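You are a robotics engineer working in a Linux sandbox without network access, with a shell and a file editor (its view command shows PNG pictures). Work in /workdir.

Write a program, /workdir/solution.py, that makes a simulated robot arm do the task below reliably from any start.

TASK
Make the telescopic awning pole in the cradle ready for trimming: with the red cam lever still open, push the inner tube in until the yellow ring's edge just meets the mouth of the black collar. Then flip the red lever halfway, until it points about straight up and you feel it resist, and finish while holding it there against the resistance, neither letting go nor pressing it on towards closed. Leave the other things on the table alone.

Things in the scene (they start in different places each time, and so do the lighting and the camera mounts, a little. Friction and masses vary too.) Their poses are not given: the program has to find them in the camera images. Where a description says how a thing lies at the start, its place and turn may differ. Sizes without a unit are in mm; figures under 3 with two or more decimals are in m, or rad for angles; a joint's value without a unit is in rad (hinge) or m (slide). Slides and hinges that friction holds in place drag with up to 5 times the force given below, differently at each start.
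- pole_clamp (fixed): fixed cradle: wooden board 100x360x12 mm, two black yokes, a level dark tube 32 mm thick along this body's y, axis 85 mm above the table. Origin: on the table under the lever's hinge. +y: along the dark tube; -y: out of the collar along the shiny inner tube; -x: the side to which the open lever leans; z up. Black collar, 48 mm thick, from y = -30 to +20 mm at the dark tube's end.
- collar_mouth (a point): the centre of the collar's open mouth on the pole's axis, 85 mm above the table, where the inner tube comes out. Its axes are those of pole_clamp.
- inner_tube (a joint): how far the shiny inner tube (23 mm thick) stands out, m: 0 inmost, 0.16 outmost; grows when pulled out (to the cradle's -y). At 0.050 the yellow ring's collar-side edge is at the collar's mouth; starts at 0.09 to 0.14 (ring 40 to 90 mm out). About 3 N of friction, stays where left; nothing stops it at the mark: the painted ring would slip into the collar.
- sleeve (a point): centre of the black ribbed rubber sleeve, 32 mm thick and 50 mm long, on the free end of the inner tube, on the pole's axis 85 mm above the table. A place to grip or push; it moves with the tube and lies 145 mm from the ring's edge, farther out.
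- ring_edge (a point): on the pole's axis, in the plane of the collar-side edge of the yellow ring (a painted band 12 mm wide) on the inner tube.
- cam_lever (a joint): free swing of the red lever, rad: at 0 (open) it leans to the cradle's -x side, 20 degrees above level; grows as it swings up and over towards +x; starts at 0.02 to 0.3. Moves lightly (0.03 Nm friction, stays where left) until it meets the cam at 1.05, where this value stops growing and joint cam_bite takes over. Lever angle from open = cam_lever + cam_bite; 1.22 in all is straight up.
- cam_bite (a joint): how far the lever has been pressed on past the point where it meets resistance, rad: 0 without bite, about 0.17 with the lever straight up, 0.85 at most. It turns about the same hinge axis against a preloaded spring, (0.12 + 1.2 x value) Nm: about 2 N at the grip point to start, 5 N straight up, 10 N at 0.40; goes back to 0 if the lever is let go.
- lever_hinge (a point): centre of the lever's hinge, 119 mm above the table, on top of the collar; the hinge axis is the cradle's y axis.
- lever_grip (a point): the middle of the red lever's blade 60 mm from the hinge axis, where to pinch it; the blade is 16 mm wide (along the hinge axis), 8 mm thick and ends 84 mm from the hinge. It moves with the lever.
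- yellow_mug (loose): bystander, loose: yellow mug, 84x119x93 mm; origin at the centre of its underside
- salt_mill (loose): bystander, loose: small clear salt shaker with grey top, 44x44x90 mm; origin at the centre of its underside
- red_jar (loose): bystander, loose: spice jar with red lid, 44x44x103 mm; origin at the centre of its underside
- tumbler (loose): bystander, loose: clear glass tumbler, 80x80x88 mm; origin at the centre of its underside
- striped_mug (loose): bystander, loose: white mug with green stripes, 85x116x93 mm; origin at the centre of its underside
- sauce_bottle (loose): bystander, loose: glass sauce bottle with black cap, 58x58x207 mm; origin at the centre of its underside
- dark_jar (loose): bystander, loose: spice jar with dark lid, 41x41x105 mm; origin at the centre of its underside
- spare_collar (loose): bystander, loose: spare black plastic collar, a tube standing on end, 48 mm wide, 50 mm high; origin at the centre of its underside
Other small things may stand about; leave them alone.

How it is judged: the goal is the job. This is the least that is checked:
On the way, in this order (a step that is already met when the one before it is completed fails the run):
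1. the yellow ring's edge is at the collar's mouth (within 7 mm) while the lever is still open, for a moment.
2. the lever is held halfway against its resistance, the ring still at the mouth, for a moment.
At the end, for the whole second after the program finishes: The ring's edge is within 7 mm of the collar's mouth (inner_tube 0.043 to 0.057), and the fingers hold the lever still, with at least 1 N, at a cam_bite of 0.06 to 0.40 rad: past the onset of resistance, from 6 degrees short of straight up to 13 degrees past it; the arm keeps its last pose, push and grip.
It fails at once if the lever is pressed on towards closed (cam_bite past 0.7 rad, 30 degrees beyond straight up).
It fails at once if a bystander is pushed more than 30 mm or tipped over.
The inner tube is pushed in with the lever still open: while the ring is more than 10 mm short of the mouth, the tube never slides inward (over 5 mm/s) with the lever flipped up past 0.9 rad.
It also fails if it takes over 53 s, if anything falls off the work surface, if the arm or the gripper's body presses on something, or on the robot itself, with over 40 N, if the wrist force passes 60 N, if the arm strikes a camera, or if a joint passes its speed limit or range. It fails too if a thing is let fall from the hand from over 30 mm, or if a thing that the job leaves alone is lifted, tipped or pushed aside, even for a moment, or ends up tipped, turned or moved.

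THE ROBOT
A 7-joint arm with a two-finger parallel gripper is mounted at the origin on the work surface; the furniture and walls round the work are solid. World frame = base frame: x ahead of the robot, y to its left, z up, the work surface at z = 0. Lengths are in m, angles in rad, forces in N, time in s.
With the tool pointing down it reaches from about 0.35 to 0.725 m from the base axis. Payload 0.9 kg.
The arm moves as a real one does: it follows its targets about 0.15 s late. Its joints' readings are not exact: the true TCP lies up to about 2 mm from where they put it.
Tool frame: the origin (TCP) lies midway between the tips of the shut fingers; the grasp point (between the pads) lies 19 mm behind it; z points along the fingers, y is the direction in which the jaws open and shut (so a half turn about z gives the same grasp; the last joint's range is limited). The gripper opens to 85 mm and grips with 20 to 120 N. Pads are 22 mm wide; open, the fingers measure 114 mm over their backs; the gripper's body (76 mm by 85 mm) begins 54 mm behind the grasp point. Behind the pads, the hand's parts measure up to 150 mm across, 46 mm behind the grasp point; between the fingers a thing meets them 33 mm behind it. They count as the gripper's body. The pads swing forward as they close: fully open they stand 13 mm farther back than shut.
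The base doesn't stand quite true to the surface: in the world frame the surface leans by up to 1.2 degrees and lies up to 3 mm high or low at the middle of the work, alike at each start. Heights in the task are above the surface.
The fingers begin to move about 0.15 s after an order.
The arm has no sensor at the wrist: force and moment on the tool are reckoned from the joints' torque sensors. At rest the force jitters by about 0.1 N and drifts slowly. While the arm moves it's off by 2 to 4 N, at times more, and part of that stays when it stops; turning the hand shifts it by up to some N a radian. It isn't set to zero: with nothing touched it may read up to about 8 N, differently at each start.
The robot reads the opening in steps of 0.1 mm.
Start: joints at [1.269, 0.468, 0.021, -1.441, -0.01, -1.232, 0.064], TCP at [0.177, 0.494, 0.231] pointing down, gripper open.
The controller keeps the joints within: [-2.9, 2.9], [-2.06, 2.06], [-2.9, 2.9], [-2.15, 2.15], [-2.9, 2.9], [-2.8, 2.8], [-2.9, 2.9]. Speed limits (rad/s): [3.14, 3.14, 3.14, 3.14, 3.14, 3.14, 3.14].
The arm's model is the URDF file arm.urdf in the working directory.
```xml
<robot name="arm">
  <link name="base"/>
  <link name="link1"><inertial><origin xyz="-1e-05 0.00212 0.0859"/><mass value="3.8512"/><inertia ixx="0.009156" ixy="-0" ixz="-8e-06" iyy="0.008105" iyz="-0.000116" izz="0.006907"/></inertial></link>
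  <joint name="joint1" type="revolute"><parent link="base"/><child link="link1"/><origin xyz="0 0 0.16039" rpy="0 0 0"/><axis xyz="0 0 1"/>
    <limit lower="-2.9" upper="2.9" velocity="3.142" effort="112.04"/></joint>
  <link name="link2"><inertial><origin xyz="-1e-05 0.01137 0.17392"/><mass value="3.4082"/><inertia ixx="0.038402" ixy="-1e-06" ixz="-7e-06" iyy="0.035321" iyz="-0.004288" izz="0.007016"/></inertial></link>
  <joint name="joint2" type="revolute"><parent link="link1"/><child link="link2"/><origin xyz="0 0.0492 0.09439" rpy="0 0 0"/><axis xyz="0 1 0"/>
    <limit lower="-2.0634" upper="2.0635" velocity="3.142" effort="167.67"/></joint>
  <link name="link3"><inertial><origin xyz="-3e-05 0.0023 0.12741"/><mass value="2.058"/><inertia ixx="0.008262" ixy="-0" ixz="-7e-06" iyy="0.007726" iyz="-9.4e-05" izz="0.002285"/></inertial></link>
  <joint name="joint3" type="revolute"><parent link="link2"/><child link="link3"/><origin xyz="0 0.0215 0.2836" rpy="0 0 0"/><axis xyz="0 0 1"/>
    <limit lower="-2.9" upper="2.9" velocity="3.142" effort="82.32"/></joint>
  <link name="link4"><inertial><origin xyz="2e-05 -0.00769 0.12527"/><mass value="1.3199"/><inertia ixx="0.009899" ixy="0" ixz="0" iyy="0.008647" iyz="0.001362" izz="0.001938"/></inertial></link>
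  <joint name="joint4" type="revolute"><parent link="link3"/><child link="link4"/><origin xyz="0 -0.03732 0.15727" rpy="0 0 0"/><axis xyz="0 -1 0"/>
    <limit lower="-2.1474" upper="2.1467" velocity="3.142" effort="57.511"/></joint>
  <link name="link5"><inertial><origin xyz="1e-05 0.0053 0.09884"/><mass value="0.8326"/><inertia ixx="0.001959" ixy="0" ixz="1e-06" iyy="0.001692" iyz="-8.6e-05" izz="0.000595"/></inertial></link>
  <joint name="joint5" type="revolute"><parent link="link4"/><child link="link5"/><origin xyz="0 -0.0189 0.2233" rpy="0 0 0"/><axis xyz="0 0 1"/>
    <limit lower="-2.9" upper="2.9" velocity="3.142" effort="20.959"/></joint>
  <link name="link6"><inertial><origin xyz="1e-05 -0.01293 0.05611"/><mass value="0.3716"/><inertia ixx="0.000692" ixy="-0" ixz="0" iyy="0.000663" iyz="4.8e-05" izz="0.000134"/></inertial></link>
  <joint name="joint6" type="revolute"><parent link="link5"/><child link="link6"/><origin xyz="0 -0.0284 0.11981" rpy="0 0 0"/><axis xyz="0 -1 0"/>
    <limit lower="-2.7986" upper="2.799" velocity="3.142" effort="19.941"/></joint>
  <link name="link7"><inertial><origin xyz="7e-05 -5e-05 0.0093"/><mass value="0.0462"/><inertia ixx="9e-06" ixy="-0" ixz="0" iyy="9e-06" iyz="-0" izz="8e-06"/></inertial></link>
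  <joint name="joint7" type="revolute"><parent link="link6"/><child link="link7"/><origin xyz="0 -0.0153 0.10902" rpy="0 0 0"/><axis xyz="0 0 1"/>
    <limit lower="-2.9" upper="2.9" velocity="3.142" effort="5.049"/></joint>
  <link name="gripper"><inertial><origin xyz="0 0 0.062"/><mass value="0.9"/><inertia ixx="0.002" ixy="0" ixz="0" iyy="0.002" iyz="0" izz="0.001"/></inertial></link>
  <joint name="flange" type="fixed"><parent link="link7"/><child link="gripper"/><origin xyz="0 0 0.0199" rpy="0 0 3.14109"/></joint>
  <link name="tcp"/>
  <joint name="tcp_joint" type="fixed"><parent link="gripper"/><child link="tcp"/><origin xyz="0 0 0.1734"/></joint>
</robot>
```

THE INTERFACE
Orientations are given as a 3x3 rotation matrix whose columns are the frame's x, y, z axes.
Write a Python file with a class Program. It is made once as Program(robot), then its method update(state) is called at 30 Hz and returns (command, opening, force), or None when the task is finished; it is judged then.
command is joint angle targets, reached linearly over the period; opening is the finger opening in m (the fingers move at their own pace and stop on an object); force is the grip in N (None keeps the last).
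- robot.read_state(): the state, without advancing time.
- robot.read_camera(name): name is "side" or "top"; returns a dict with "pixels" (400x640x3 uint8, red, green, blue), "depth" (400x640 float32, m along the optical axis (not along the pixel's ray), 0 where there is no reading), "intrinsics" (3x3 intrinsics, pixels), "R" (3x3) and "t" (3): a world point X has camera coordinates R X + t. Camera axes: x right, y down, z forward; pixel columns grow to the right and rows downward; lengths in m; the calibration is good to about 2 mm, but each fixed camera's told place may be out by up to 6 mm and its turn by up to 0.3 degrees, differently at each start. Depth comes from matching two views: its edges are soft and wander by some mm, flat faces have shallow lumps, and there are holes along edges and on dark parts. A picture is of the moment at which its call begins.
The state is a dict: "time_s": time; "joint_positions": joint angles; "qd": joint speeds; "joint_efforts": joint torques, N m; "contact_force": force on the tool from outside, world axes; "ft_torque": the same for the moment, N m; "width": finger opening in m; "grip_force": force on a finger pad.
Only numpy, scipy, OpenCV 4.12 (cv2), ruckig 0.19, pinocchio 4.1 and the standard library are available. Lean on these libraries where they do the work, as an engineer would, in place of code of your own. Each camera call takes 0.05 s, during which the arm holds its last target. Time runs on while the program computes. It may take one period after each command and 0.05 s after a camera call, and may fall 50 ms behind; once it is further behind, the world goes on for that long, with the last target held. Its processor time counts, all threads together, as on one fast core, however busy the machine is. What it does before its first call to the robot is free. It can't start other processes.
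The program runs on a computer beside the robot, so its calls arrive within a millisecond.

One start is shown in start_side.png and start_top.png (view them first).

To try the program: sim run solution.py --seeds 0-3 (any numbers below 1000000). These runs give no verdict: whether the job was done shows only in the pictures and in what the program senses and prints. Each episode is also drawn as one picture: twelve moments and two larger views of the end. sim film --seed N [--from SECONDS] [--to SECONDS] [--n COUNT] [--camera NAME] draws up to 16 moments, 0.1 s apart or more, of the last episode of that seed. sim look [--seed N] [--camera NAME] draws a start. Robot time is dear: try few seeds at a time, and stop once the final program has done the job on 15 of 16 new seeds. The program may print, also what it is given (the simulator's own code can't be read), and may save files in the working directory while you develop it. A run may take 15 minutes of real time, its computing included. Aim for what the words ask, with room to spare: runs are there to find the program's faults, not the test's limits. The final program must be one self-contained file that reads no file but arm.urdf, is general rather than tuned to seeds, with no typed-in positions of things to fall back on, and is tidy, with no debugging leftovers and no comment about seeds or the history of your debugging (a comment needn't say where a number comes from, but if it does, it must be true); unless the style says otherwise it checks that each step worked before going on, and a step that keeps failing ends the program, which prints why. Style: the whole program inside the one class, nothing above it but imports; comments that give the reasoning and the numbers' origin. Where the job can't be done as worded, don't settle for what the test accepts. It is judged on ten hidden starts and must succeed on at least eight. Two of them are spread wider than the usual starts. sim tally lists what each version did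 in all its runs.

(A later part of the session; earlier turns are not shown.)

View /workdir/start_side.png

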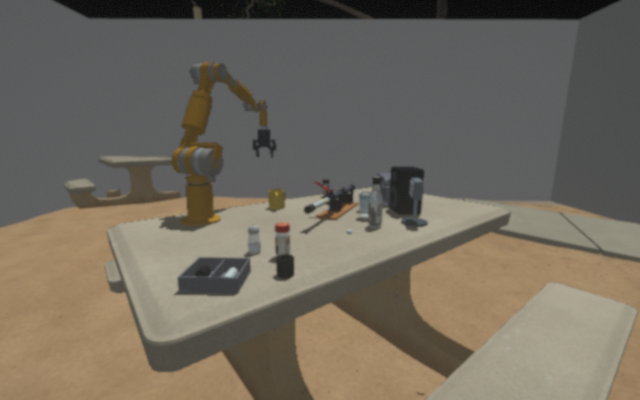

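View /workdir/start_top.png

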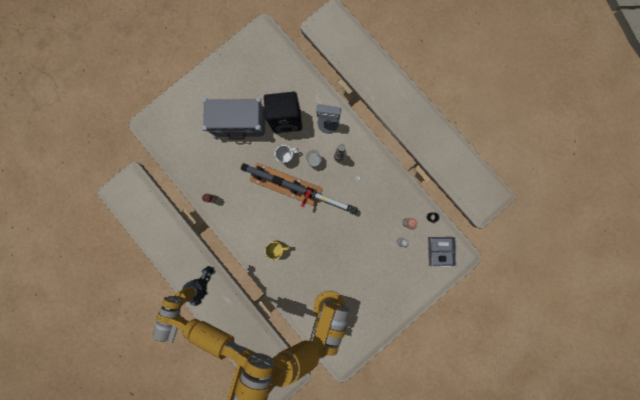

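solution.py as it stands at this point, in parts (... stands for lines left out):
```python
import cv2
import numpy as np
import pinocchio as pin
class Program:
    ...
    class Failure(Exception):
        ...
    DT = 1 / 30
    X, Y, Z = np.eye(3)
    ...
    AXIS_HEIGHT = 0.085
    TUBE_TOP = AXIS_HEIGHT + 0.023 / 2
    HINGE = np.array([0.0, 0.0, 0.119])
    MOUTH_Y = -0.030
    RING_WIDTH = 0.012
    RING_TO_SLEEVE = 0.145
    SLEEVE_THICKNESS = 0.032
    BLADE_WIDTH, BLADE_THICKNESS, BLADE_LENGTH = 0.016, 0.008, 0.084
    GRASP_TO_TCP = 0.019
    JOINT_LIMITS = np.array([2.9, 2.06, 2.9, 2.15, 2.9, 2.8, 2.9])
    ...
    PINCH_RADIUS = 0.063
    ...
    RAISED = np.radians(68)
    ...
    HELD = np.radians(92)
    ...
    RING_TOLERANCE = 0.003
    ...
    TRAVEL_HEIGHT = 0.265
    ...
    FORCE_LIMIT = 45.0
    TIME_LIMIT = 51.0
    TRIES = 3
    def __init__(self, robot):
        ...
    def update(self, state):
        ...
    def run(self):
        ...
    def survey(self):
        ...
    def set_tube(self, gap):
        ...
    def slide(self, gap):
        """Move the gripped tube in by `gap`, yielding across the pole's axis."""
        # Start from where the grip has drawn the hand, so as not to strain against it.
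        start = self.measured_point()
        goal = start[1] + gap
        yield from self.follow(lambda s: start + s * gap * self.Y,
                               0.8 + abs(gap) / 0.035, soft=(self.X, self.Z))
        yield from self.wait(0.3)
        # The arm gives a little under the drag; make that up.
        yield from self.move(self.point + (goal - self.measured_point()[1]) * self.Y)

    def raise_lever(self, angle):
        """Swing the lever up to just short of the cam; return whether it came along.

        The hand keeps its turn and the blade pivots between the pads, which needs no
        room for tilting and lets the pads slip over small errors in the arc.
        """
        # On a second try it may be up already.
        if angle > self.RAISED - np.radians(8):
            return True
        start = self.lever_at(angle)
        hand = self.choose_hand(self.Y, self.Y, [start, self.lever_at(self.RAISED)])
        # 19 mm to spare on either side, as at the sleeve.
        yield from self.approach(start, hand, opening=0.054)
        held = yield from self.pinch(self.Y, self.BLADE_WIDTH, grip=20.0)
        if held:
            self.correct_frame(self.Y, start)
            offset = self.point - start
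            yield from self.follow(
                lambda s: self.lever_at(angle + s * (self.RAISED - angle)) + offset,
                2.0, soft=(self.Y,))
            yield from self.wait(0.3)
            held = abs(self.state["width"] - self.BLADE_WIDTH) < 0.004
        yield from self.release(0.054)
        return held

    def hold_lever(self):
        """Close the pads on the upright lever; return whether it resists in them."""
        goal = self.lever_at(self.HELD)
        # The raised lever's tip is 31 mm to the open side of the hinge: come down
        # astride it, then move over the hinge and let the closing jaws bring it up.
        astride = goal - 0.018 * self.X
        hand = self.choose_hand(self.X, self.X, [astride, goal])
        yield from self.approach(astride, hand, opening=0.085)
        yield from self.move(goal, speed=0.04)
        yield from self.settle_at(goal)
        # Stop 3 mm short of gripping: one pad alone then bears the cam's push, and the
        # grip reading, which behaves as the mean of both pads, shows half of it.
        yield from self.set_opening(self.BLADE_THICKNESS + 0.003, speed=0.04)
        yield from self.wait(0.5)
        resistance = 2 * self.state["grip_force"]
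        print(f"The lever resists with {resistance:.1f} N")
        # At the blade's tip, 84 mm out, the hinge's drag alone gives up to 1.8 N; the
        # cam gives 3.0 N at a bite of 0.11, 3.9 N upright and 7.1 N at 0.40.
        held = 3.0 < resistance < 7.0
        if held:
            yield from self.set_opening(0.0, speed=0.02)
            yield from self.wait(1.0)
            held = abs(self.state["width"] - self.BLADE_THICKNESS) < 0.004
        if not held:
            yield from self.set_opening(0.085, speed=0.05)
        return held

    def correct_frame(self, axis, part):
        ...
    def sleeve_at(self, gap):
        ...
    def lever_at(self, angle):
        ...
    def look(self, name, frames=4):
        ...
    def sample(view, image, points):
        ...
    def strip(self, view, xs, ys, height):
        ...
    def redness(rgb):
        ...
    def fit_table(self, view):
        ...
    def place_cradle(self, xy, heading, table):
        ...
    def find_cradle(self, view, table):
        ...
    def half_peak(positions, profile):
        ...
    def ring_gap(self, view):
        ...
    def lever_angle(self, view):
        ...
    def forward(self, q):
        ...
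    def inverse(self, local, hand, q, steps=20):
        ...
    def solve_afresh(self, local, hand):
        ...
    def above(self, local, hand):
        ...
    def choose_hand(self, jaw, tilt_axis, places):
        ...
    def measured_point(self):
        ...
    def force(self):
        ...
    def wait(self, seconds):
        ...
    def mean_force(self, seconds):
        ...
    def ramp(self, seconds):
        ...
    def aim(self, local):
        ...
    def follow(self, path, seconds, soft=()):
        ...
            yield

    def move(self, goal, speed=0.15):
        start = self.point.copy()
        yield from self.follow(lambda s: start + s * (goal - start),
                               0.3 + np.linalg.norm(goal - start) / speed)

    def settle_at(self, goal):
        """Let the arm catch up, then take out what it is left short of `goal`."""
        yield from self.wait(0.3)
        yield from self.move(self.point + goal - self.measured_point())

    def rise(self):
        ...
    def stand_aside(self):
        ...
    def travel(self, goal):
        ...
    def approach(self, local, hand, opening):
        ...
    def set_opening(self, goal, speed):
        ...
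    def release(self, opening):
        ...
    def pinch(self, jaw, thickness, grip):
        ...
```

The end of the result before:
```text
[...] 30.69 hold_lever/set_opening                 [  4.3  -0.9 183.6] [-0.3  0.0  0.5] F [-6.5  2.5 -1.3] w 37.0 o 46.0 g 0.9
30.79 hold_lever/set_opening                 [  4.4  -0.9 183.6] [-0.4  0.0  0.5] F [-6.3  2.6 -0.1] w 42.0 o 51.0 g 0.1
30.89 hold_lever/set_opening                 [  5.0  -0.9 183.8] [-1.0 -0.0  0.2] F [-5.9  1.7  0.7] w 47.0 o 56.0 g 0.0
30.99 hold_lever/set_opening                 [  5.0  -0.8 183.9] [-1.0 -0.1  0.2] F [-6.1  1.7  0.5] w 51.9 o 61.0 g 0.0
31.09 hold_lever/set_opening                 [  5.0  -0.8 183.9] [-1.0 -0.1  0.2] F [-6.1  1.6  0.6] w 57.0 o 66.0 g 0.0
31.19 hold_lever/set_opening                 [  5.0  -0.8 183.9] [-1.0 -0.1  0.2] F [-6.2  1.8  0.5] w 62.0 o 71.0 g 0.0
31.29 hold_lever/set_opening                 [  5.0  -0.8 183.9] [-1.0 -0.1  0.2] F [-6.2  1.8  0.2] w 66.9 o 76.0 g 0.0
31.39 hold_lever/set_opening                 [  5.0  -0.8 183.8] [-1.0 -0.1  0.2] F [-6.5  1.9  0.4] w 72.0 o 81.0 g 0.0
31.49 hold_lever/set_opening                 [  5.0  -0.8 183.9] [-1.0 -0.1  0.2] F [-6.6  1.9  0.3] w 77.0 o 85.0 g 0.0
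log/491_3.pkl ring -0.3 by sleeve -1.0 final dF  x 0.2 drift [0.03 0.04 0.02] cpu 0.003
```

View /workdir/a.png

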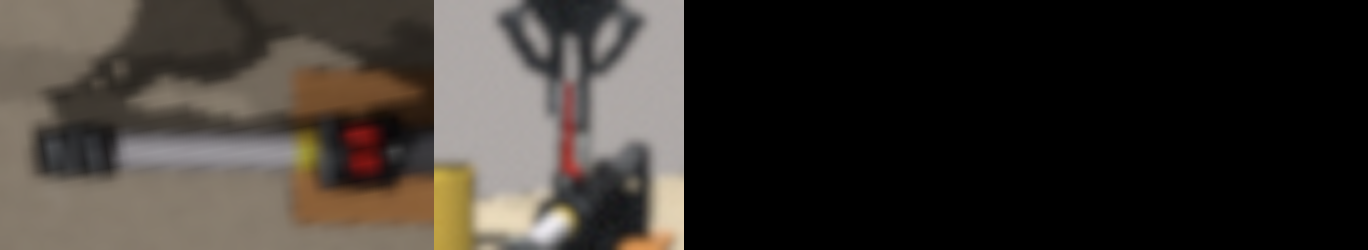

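```bash
cd /workdir; python3 - <<'E'
s=open('solution.py').read()
def rep(a,b):
    global s
    assert s.count(a)==1,a
    s=s.replace(a,b)
rep("""        # At the blade's tip, 84 mm out, the hinge's drag alone gives up to 1.8 N; the
        # cam gives 3.0 N at a bite of 0.11, 3.9 N upright and 7.1 N at 0.40.
        held = 3.0 < resistance < 7.0""","""        # Short of upright the pad bears on the blade's tip, 84 mm out, where 3 N is a bite
        # of 0.11 and more than the hinge's drag alone (1.8 N at most). Past upright the
        # pad's edge bears, 44 mm out, where 11 N is a bite of 0.30.
        held = 3.0 < resistance < 11.0""")
rep("        yield from self.settle_at(goal)\n","        yield from self.wait(0.3)\n")
i=s.index("    def settle_at");j=s.index("    def rise");s=s[:i]+s[j:]
open('solution.py','w').write(s)
E
sed -n 198,470p solution.py; sim run solution.py --seeds 6000-6007 | grep -v drawn
```

```text
            yield from self.set_opening(0.085, speed=0.05)
        return held

    def correct_frame(self, axis, part):
        """The jaws are centred on `part`: shift the frame along `axis` to agree."""
        error = axis * ((self.measured_point() - part) @ axis)
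        self.shift = self.shift + error
        self.point = self.point - error

    def sleeve_at(self, gap):
        return np.array([0, self.MOUTH_Y - gap - self.RING_TO_SLEEVE, self.AXIS_HEIGHT])

    def lever_at(self, angle):
        return self.HINGE + self.PINCH_RADIUS * np.array([-np.cos(angle), 0, np.sin(angle)])

    # ------------------------------------------------------------------ seeing

    def look(self, name, frames=4):
        """A camera's view, averaged over some frames, with a world point per pixel."""
        shots = [self.robot.read_camera(name) for _ in range(frames)]
        view = dict(shots[0])
        view["rgb"] = np.mean([s["pixels"] for s in shots], axis=0, dtype=np.float32)
        depths = np.array([s["depth"] for s in shots])
        count = (depths > 0).sum(axis=0)
        depth = np.where(count > 0, depths.sum(axis=0) / np.maximum(count, 1), np.nan)
        rows, columns = np.indices(depth.shape)
        rays = np.dstack([columns, rows, np.ones_like(rows)]) @ np.linalg.inv(view["intrinsics"]).T
        view["xyz"] = (rays * depth[..., None] - view["t"]) @ view["R"]
        return view

    @staticmethod
    def sample(view, image, points):
        """An image's values where a 2-D grid of world points appears in it."""
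        p = ((points @ view["R"].T + view["t"]) @ view["intrinsics"].T).astype(np.float32)
        return cv2.remap(image, p[..., 0] / p[..., 2], p[..., 1] / p[..., 2], cv2.INTER_LINEAR)

    def strip(self, view, xs, ys, height):
        """Colours on a level grid in the cradle's frame, indexed [x, y, channel]."""
        local = np.stack(np.broadcast_arrays(xs[:, None], ys[None, :], height), axis=-1)
        return self.sample(view, view["rgb"], self.origin + local @ self.axes.T)

    @staticmethod
    def redness(rgb):
        """Near 0.5 on the lever and under 0.15 on the wood, in light or in shadow."""
        return (rgb[..., 0] - rgb[..., 1:].max(axis=-1)) / (rgb.sum(axis=-1) + 30)

    def fit_table(self, view):
        """(a, b, c) of the surface z = a x + b y + c in front of the robot."""
        p = view["xyz"].reshape(-1, 3)
        radius = np.hypot(p[:, 0], p[:, 1])
        p = p[(p[:, 0] > 0) & (radius > 0.25) & (radius < 0.8) & (abs(p[:, 2]) < 0.03)]
        basis = np.c_[p[:, :2], np.ones(len(p))]
        inliers = np.ones(len(p), bool)
        for tolerance in (0.012, 0.008, 0.005, 0.005):
            if inliers.sum() < 500:
                raise self.Failure("can't see the table")
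            plane = np.linalg.lstsq(basis[inliers], p[inliers, 2], rcond=None)[0]
            inliers = abs(basis @ plane - p[:, 2]) < tolerance
        return plane

    def place_cradle(self, xy, heading, table):
        """Stand the cradle's frame on the table at `xy`, its y axis towards `heading`."""
        along = np.array([np.cos(heading), np.sin(heading)])
        y, z = np.r_[along, along @ table[:2]], np.r_[-table[:2], 1]
        y, z = y / np.linalg.norm(y), z / np.linalg.norm(z)
        self.origin = np.r_[xy, xy @ table[:2] + table[2]]
        self.axes = np.column_stack([np.cross(y, z), y, z])

    def find_cradle(self, view, table):
        """Set the cradle's frame from the top view; return whether it was found."""
        xyz = view["xyz"]
        height = xyz[..., 2] - xyz[..., :2] @ table[:2] - table[2]
        red = self.redness(view["rgb"]) > 0.2
        places = xyz[red & (height > 0.11) & (height < 0.21) & (xyz[..., 0] > 0.2)][:, :2]
        if not len(places):
            return False
        places = places[::1 + len(places) // 150]

        # Jar lids are red too, but only the lever sits on a straight ridge at the
        # pole's height, running 0.2 m one way and 0.3 m the other.
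        headings = np.radians(np.arange(0, 360, 2))
        stations = np.r_[np.arange(-0.2, -0.03, 0.015), np.arange(0.03, 0.3, 0.015)]
        lines = np.c_[np.cos(headings), np.sin(headings)][:, None] * stations[:, None]
        xy = (places[:, None, None] + lines).reshape(-1, len(stations), 2)
        points = np.dstack([xy, xy @ table[:2] + table[2] + self.TUBE_TOP])
        ridge = ((height > 0.07) & (height < 0.12)).astype(np.float32)
        score = self.sample(view, ridge, points).mean(axis=1).reshape(len(places), -1)
        if score.max() < 0.75:
            return False
        place, heading = np.unravel_index(score.argmax(), score.shape)
        heading = headings[heading]
        self.place_cradle(places[place], heading, table)

        # Depth edges wander, but average out in a line fitted along the whole pole.
        near = xyz[(height > 0.06) & (height < 0.12)]
        for band in (0.03, 0.03, 0.025):
            x, y, _ = ((near - self.origin) @ self.axes).T
            pole = (abs(x) < band) & (abs(y) > 0.04) & (y > -0.24) & (y < 0.36)
            slope, offset = np.polyfit(y[pole], x[pole], 1)
            heading -= slope
            # The open lever leans to -x, which tells the pole's two ends apart.
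            x, y = ((places - self.origin[:2]) @ self.axes[:2, :2]).T
            if (x[(abs(x) < 0.11) & (abs(y) < 0.03)] - offset).mean() > 0:
                heading += np.pi
            self.place_cradle((self.origin + offset * self.axes[:, 0])[:2], heading, table)

        # The lever's red head, whose top is about 10 mm over the hinge, marks y = 0.
        ys = np.arange(-0.03, 0.03, 0.0005)
        rgb = self.strip(view, np.arange(-0.012, 0.008, 0.002), ys, self.HINGE[2] + 0.010)
        low, high = self.half_peak(ys, self.redness(rgb.mean(axis=0)))
        self.origin = self.origin + (low + high) / 2 * self.axes[:, 1]
        return True

    @staticmethod
    def half_peak(positions, profile):
        """The ends of a profile's highest peak, taken at half its height."""
        peak = profile.argmax()
        below = np.flatnonzero(profile < profile[peak] / 2)
        first = below[below < peak].max(initial=-1) + 1
        last = below[below > peak].min(initial=len(profile)) - 1
        return positions[first], positions[last]

    def ring_gap(self, view):
        """How far the ring's edge is from the collar's mouth, or None if unseen."""
        ys = np.arange(-0.16, self.MOUTH_Y + 0.006, 0.00025)
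        rgb = self.strip(view, np.arange(-0.005, 0.0051, 0.001), ys, self.TUBE_TOP).mean(axis=0)
        # A ratio, so that shadows on the tube don't move the ring's edges.
        warm = rgb[:, :2].min(axis=1)
        yellow = (warm - rgb[:, 2]) / (warm + 15)
        yellow -= np.median(yellow)
        outer, inner = self.half_peak(ys, yellow)
        if yellow.max() < 0.12 or inner - outer > 2 * self.RING_WIDTH:
            return None
        # The ring's outer edge stays in view even if the inner one is in the collar.
        return self.MOUTH_Y - outer - self.RING_WIDTH

    def lever_angle(self, view):
        """The angle at which the lever's tip would appear where the red ends."""
        angles = np.radians(np.arange(15, 85, 0.5))
        tips = self.HINGE + self.BLADE_LENGTH * np.c_[-np.cos(angles), 0 * angles, np.sin(angles)]
        # What shows bright red from above is the blade's upper face.
        tips += self.BLADE_THICKNESS / 2 * np.c_[np.sin(angles), 0 * angles, np.cos(angles)]
        local = tips[:, None] + np.outer([-0.003, 0, 0.003], self.Y)
        rgb = self.sample(view, view["rgb"], self.origin + local @ self.axes.T).mean(axis=1)
        red = rgb[:, 0] - rgb[:, 1]
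        if self.redness(rgb).max() < 0.2:
            raise self.Failure("lost sight of the lever")
        return angles[np.argmax(red > (red.max() + red.min()) / 2)]

    # ------------------------------------------------------------------ kinematics

    def forward(self, q):
        """The world pose of the grasp point."""
        pin.framesForwardKinematics(self.model, self.data, q)
        pose = self.data.oMf[self.tcp]
        return pose.translation - self.GRASP_TO_TCP * pose.rotation[:, 2], pose.rotation.copy()

    def inverse(self, local, hand, q, steps=20):
        """Joints near `q` that put the grasp point at `local`, or None."""
        turn = self.axes @ hand
        tcp = self.origin + self.axes @ (local + self.shift) + self.GRASP_TO_TCP * turn[:, 2]
        for _ in range(steps):
            jacobian = pin.computeFrameJacobian(self.model, self.data, q, self.tcp,
                                                pin.LOCAL_WORLD_ALIGNED)
            pose = pin.updateFramePlacement(self.model, self.data, self.tcp)
            error = np.r_[tcp - pose.translation, pin.log3(turn @ pose.rotation.T)]
            if np.linalg.norm(error) < 1e-6:
                return q if (abs(q) < self.JOINT_LIMITS - 0.02).all() else None
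            # Joint 3 is left alone: that keeps the elbow up and the solution unique.
            jacobian[:, 2] = 0
            step = jacobian.T @ np.linalg.solve(jacobian @ jacobian.T + 1e-5 * np.eye(6), error)
            q = q + step * min(1, 0.3 / abs(step).max())
        return None

    def solve_afresh(self, local, hand):
        """As `inverse`, starting from the present posture swung round to the pole."""
        x, y, _ = self.origin + self.axes @ local
        guess = self.q.copy()
        guess[0], guess[6] = np.arctan2(y, x), 0
        return self.inverse(local, hand, guess, steps=80)

    def above(self, local, hand):
        """The point at travel height from which the hand comes straight at `local`."""
        return local + hand[:, 2] * (self.TRAVEL_HEIGHT - local[2]) / hand[2, 2]

    def choose_hand(self, jaw, tilt_axis, places):
        """The most upright turn of the hand, jaws along `jaw`, that reaches `places`.

        At the edges of the arm's reach the hand tilts about `tilt_axis`.
        """
        for tilt in np.radians([0, 10, -10, 20, -20, 30, -30]):
            options = []
            for side in (jaw, -jaw):
                upright = np.column_stack([np.cross(side, -self.Z), side, -self.Z])
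                hand = pin.exp3(tilt * tilt_axis) @ upright
                stops = [self.above(p, hand) for p in places] + places
                joints = [self.solve_afresh(p, hand) for p in stops]
                # Keep 0.08 rad in hand for the corrections made by touch.
                if all(q is not None and (abs(q) < self.JOINT_LIMITS - 0.08).all() for q in joints):
                    options.append((abs(joints[0][6] - self.q[6]), hand))
            if options:
                return min(options, key=lambda option: option[0])[1]
        raise self.Failure("the pole is out of reach")

    def measured_point(self):
        """Where the joints' readings put the grasp point, local."""
        world = self.forward(np.asarray(self.state["joint_positions"]))[0]
        return (world - self.origin) @ self.axes - self.shift

    def force(self):
        return np.asarray(self.state["contact_force"]) @ self.axes

    # ------------------------------------------------------------------ moving

    def wait(self, seconds):
        for _ in range(round(seconds / self.DT)):
            yield

    def mean_force(self, seconds):
        readings = []
        for _ in self.wait(seconds):
            yield
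            readings.append(self.force())
        return np.mean(readings, axis=0)

    def ramp(self, seconds):
        """Minimum-jerk progress from 0 to 1, a value for each period."""
        t = np.linspace(0, 1, int(np.ceil(seconds / self.DT)) + 1)[1:]
        return t ** 3 * (10 - 15 * t + 6 * t ** 2)

    def aim(self, local):
        q = self.inverse(local, self.hand, self.q)
        if q is None:
            raise self.Failure("the path leaves the arm's reach")
        self.q, self.point = q, local

    def follow(self, path, seconds, soft=()):
        """Take the grasp point along path(0..1), giving way along the `soft` axes."""
        rest, give = self.force(), np.zeros(3)
        for s in self.ramp(seconds):
            force = self.force() - rest
            if np.linalg.norm(force) > self.FORCE_LIMIT:
                raise self.Failure("the hand met something that doesn't give")
            for axis in soft:
                # Up to 4 N is the reading's error in motion. Beyond it, yield at 0.25 mm/s
                # a newton: slow enough not to ring with the arm's lag of 0.15 s.
                push = force @ axis
                give += axis * (push - np.clip(push, -4, 4)) * 0.00025 * self.DT
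            self.aim(path(s) + give)
            yield

    def move(self, goal, speed=0.15):
        start = self.point.copy()
        yield from self.follow(lambda s: start + s * (goal - start),
                               0.3 + np.linalg.norm(goal - start) / speed)

    def rise(self):
        if self.point is not None:
            yield from self.move(self.above(self.point, self.hand), speed=0.2)

    def stand_aside(self):
        """Lift the hand and swing it off the pole, out of the top camera's way."""
        yield from self.rise()
        collar, sleeve = (np.arctan2(*(self.origin + self.axes @ p)[1::-1])
                          for p in (self.HINGE, self.sleeve_at(0)))
        # 0.6 rad round from the collar puts the arm some 0.25 m from it.
        yield from self.travel(np.r_[collar + np.copysign(0.6, sleeve - collar), self.q[1:]])
        yield from self.wait(0.2)

    def travel(self, goal):
        """A move in joint space, peaking under 2.1 of the 3.14 rad/s allowed."""
        start = self.q
        for s in self.ramp(0.4 + abs(goal - start).max() / 1.1):
seed 6000: ran (32.12 s, 0.15 s of it while the program computed)
  peaks (forces smoothed over 0.04 s; joint_speed as a share of its limit): {'wrist_N': 12.6, 'joint_speed': 0.5}
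  printed:
    Ring 55.7 mm out, lever 28 deg above level
    Ring -1.3 mm from the mouth
    The lever resists with 4.7 N
    Holding the lever upright with 21 N of grip
seed 6001: ran (32.4 s, 0.07 s of it while the program computed)
  peaks (forces smoothed over 0.04 s; joint_speed as a share of its limit): {'wrist_N': 18.59, 'joint_speed': 0.48}
  printed:
    Ring 72.2 mm out, lever 24 deg above level
    Ring 1.2 mm from the mouth
    The lever resists with 4.4 N
    Holding the lever upright with 21 N of grip
seed 6002: ran (33.95 s, 0.08 s of it while the program computed)
  peaks (forces smoothed over 0.04 s; joint_speed as a share of its limit): {'wrist_N': 11.42, 'joint_speed': 0.51}
  printed:
    Ring 79.0 mm out, lever 34 deg above level
    Ring -0.0 mm from the mouth
    The lever resists with 4.3 N
    Holding the lever upright with 21 N of grip
seed 6003: ran (35.67 s)
  peaks (forces smoothed over 0.04 s; joint_speed as a share of its limit): {'wrist_N': 11.47, 'joint_speed': 0.49}
  printed:
    Ring 85.7 mm out, lever 26 deg above level
    Ring 0.2 mm from the mouth
    The lever resists with 4.4 N
    Holding the lever upright with 21 N of grip
seed 6004: ran (31.8 s)
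  peaks (forces smoothed over 0.04 s; joint_speed as a share of its limit): {'wrist_N': 20.13, 'joint_speed': 0.51}
  printed:
    Ring 45.0 mm out, lever 24 deg above level
    Ring -0.3 mm from the mouth
    The lever resists with 5.8 N
    Holding the lever upright with 21 N of grip
seed 6005: ran (33.7 s)
  peaks (forces smoothed over 0.04 s; joint_speed as a share of its limit): {'wrist_N': 22.28, 'joint_speed': 0.48}
  printed:
    Ring 82.2 mm out, lever 27 deg above level
    Ring -1.0 mm from the mouth
    The lever resists with 7.6 N
    Holding the lever upright with 20 N of grip
seed 6006: ran (33.82 s, 0.06 s of it while the program computed)
  peaks (forces smoothed over 0.04 s; joint_speed as a share of its limit): {'wrist_N': 14.11, 'joint_speed': 0.51}
  printed:
    Ring 45.2 mm out, lever 24 deg above level
    Ring -0.0 mm from the mouth
    The lever resists with 4.9 N
    Holding the lever upright with 21 N of grip
seed 6007: ran (31.26 s, 0.06 s of it while the program computed)
  peaks (forces smoothed over 0.04 s; joint_speed as a share of its limit): {'wrist_N': 17.82, 'joint_speed': 0.48}
  printed:
    Ring 57.5 mm out, lever 22 deg above level
    Ring -0.3 mm from the mouth
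    The lever resists with 7.0 N
    Holding the lever upright with 20 N of grip
8 run
```

```bash
cd /workdir; python3 - <<'E'
import pickle,glob,numpy as np
from solution import Program
for f in glob.glob('log/*.pkl'):
    d=pickle.load(open(f,'rb')); p=Program(None); p.origin,p.axes=d['origin'],d['axes']; v=d['views'][0][2]
    print('%.2f %.2f'%(np.median(p.redness(p.strip(v,np.array([-.04,.04]),np.arange(.12,.2,.005),.012))),p.redness(p.strip(v,np.array([0.,-.005]),np.array([0.,.001]),.129)).mean()),end=' | ')
E
sim run solution.py --seeds 6008-6015 | grep -v drawn; sim tally
python3 - <<'E'
import cv2,glob,numpy as np
t=[]
for s in range(6000,6016):
    im=cv2.imread(sorted(glob.glob(f'/workdir/pics/film_*_{s}.png'))[-1])
    t.append(cv2.resize(im[790:1010,780:1060],None,fx=1.7,fy=1.7,interpolation=cv2.INTER_CUBIC))
cv2.imwrite('/workdir/a.png',np.vstack([np.hstack(t[i:i+4]) for i in range(0,16,4)]))
E
```

View /workdir/a.png

```text
0.13 0.51 | 0.13 0.48 | 0.13 0.48 | 0.13 0.48 | 0.12 0.47 | 0.15 0.48 | 0.12 0.45 | 0.13 0.44 | 0.13 0.43 | 0.12 0.48 | 0.12 0.42 | seed 6008: ran (34.33 s, 0.07 s of it while the program computed)
  peaks (forces smoothed over 0.04 s; joint_speed as a share of its limit): {'wrist_N': 12.45, 'joint_speed': 0.51}
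  printed:
    Ring 65.0 mm out, lever 26 deg above level
    Ring -1.3 mm from the mouth
    The lever resists with 5.0 N
    Holding the lever upright with 21 N of grip
seed 6009: ran (33.93 s, 0.09 s of it while the program computed)
  peaks (forces smoothed over 0.04 s; joint_speed as a share of its limit): {'wrist_N': 10.47, 'joint_speed': 0.51}
  printed:
    Ring 86.5 mm out, lever 37 deg above level
    Ring -1.5 mm from the mouth
    The lever resists with 4.7 N
    Holding the lever upright with 21 N of grip
seed 6010: ran (32.12 s, 0.06 s of it while the program computed)
  peaks (forces smoothed over 0.04 s; joint_speed as a share of its limit): {'wrist_N': 16.07, 'joint_speed': 0.5}
  printed:
    Ring 56.7 mm out, lever 30 deg above level
    Ring -0.0 mm from the mouth
    The lever resists with 6.1 N
    Holding the lever upright with 21 N of grip
seed 6011: ran (32.2 s)
  peaks (forces smoothed over 0.04 s; joint_speed as a share of its limit): {'wrist_N': 14.98, 'joint_speed': 0.5}
  printed:
    Ring 66.7 mm out, lever 30 deg above level
    Ring -0.3 mm from the mouth
    The lever resists with 4.5 N
    Holding the lever upright with 21 N of grip
seed 6012: ran (32.3 s)
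  peaks (forces smoothed over 0.04 s; joint_speed as a share of its limit): {'wrist_N': 13.49, 'joint_speed': 0.5}
  printed:
    Ring 61.2 mm out, lever 34 deg above level
    Ring -1.0 mm from the mouth
    The lever resists with 4.4 N
    Holding the lever upright with 21 N of grip
seed 6013: ran (30.77 s, 0.13 s of it while the program computed)
  peaks (forces smoothed over 0.04 s; joint_speed as a share of its limit): {'wrist_N': 16.1, 'joint_speed': 0.48}
  printed:
    Ring 39.7 mm out, lever 26 deg above level
    Ring 0.2 mm from the mouth
    The lever resists with 6.9 N
    Holding the lever upright with 20 N of grip
seed 6014: ran (34.23 s, 0.06 s of it while the program computed)
  peaks (forces smoothed over 0.04 s; joint_speed as a share of its limit): {'wrist_N': 17.43, 'joint_speed': 0.48}
  printed:
    Ring 77.0 mm out, lever 26 deg above level
    Ring 0.5 mm from the mouth
    The lever resists with 7.3 N
    Holding the lever upright with 20 N of grip
seed 6015: ran (33.09 s, 0.06 s of it while the program computed)
  peaks (forces smoothed over 0.04 s; joint_speed as a share of its limit): {'wrist_N': 13.79, 'joint_speed': 0.48}
  printed:
    Ring 58.2 mm out, lever 23 deg above level
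    Ring 0.5 mm from the mouth
    The lever resists with 5.7 N
    Holding the lever upright with 20 N of grip
8 run
version 1, cap.py: 8 runs, on seeds 0-7; peak wrist force 0 N, highest fall 0 mm, largest shift of a thing to be left alone 0 mm
version 2, dev.py: 2 runs, on seeds 0-1; peak wrist force 16 N, highest fall 0 mm, largest shift of a thing to be left alone 0 mm
version 3, dev.py: 4 runs, on seeds 1,5,112,123; peak wrist force 29 N, highest fall 0 mm, largest shift of a thing to be left alone 0 mm
version 4, dev.py: 4 runs, on seeds 106,109,112,129; peak wrist force 28 N, highest fall 0 mm, largest shift of a thing to be left alone 0 mm
version 5, f1.py: 1 runs, on seeds 2; peak wrist force 19 N, highest fall 0 mm, largest shift of a thing to be left alone 0 mm
version 6, f2.py: 1 runs, on seeds 3; peak wrist force 13 N, highest fall 0 mm, largest shift of a thing to be left alone 0 mm
version 7, solution.py: 8 runs, on seeds 5000-5007; peak wrist force 19 N, highest fall 0 mm, largest shift of a thing to be left alone 0 mm
version 8, dev.py: 1 runs, on seeds 5007; peak wrist force 15 N, highest fall 0 mm, largest shift of a thing to be left alone 0 mm
version 9, solution.py as it stands: 16 runs, on seeds 6000-6015; peak wrist force 22 N, highest fall 0 mm, largest shift of a thing to be left alone 0 mm
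```

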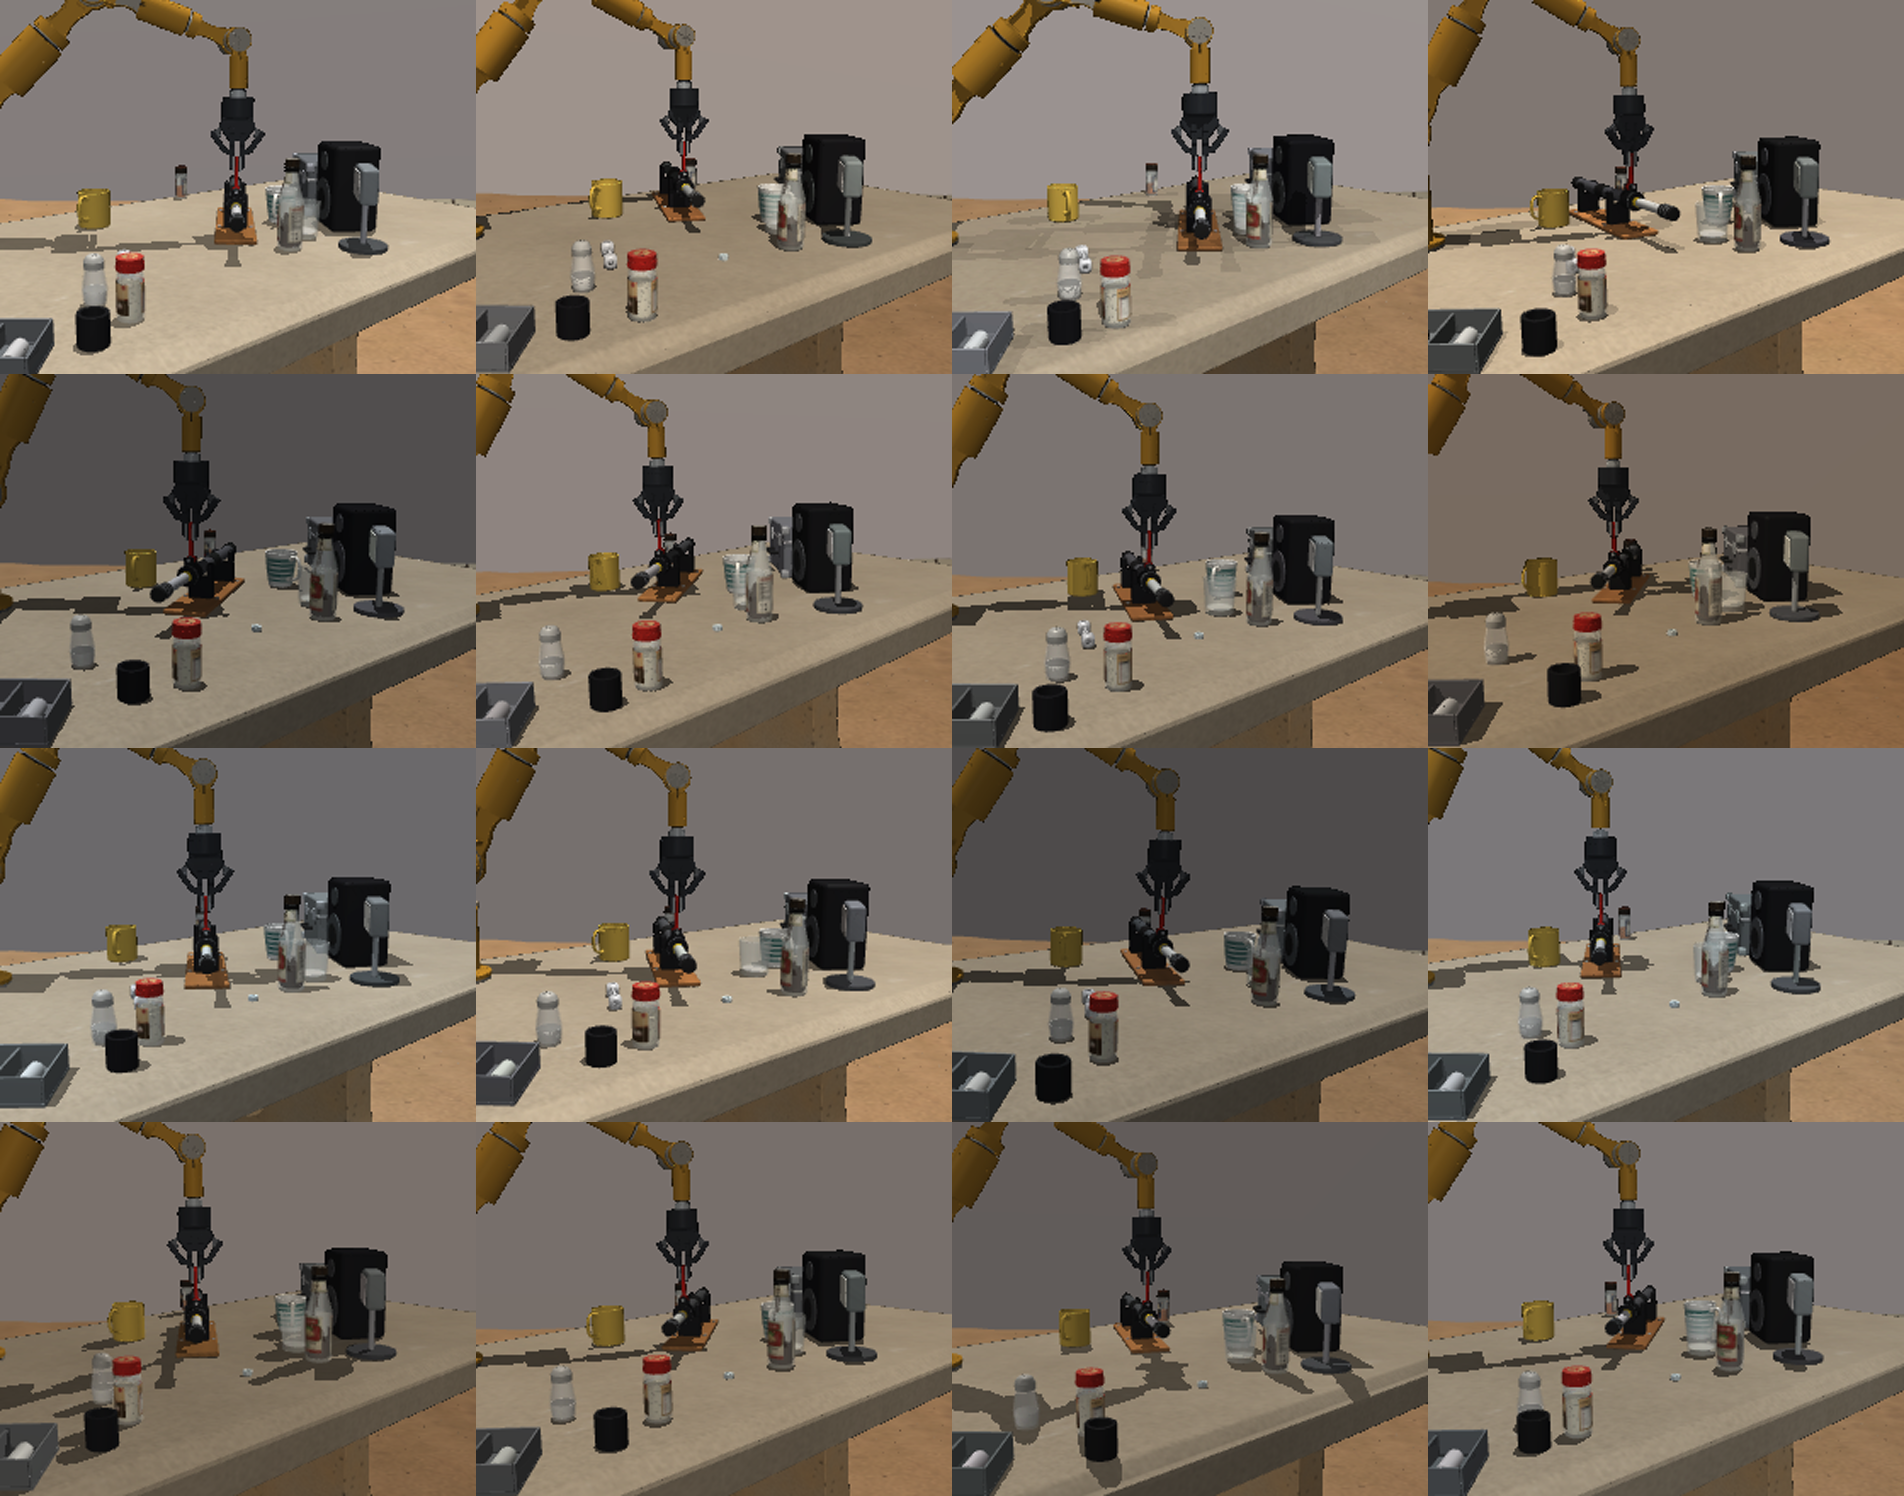

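```bash
cd /workdir; rm -rf cap.py v.py p.py off.py off2.py l.py vv.py chk.py grid.py dev.py devtail.py f1.py f2.py a.png b.png c.png data log __pycache__; ls
```

```text
arm.urdf
pics
solution.py
start_side.png
start_top.png
```

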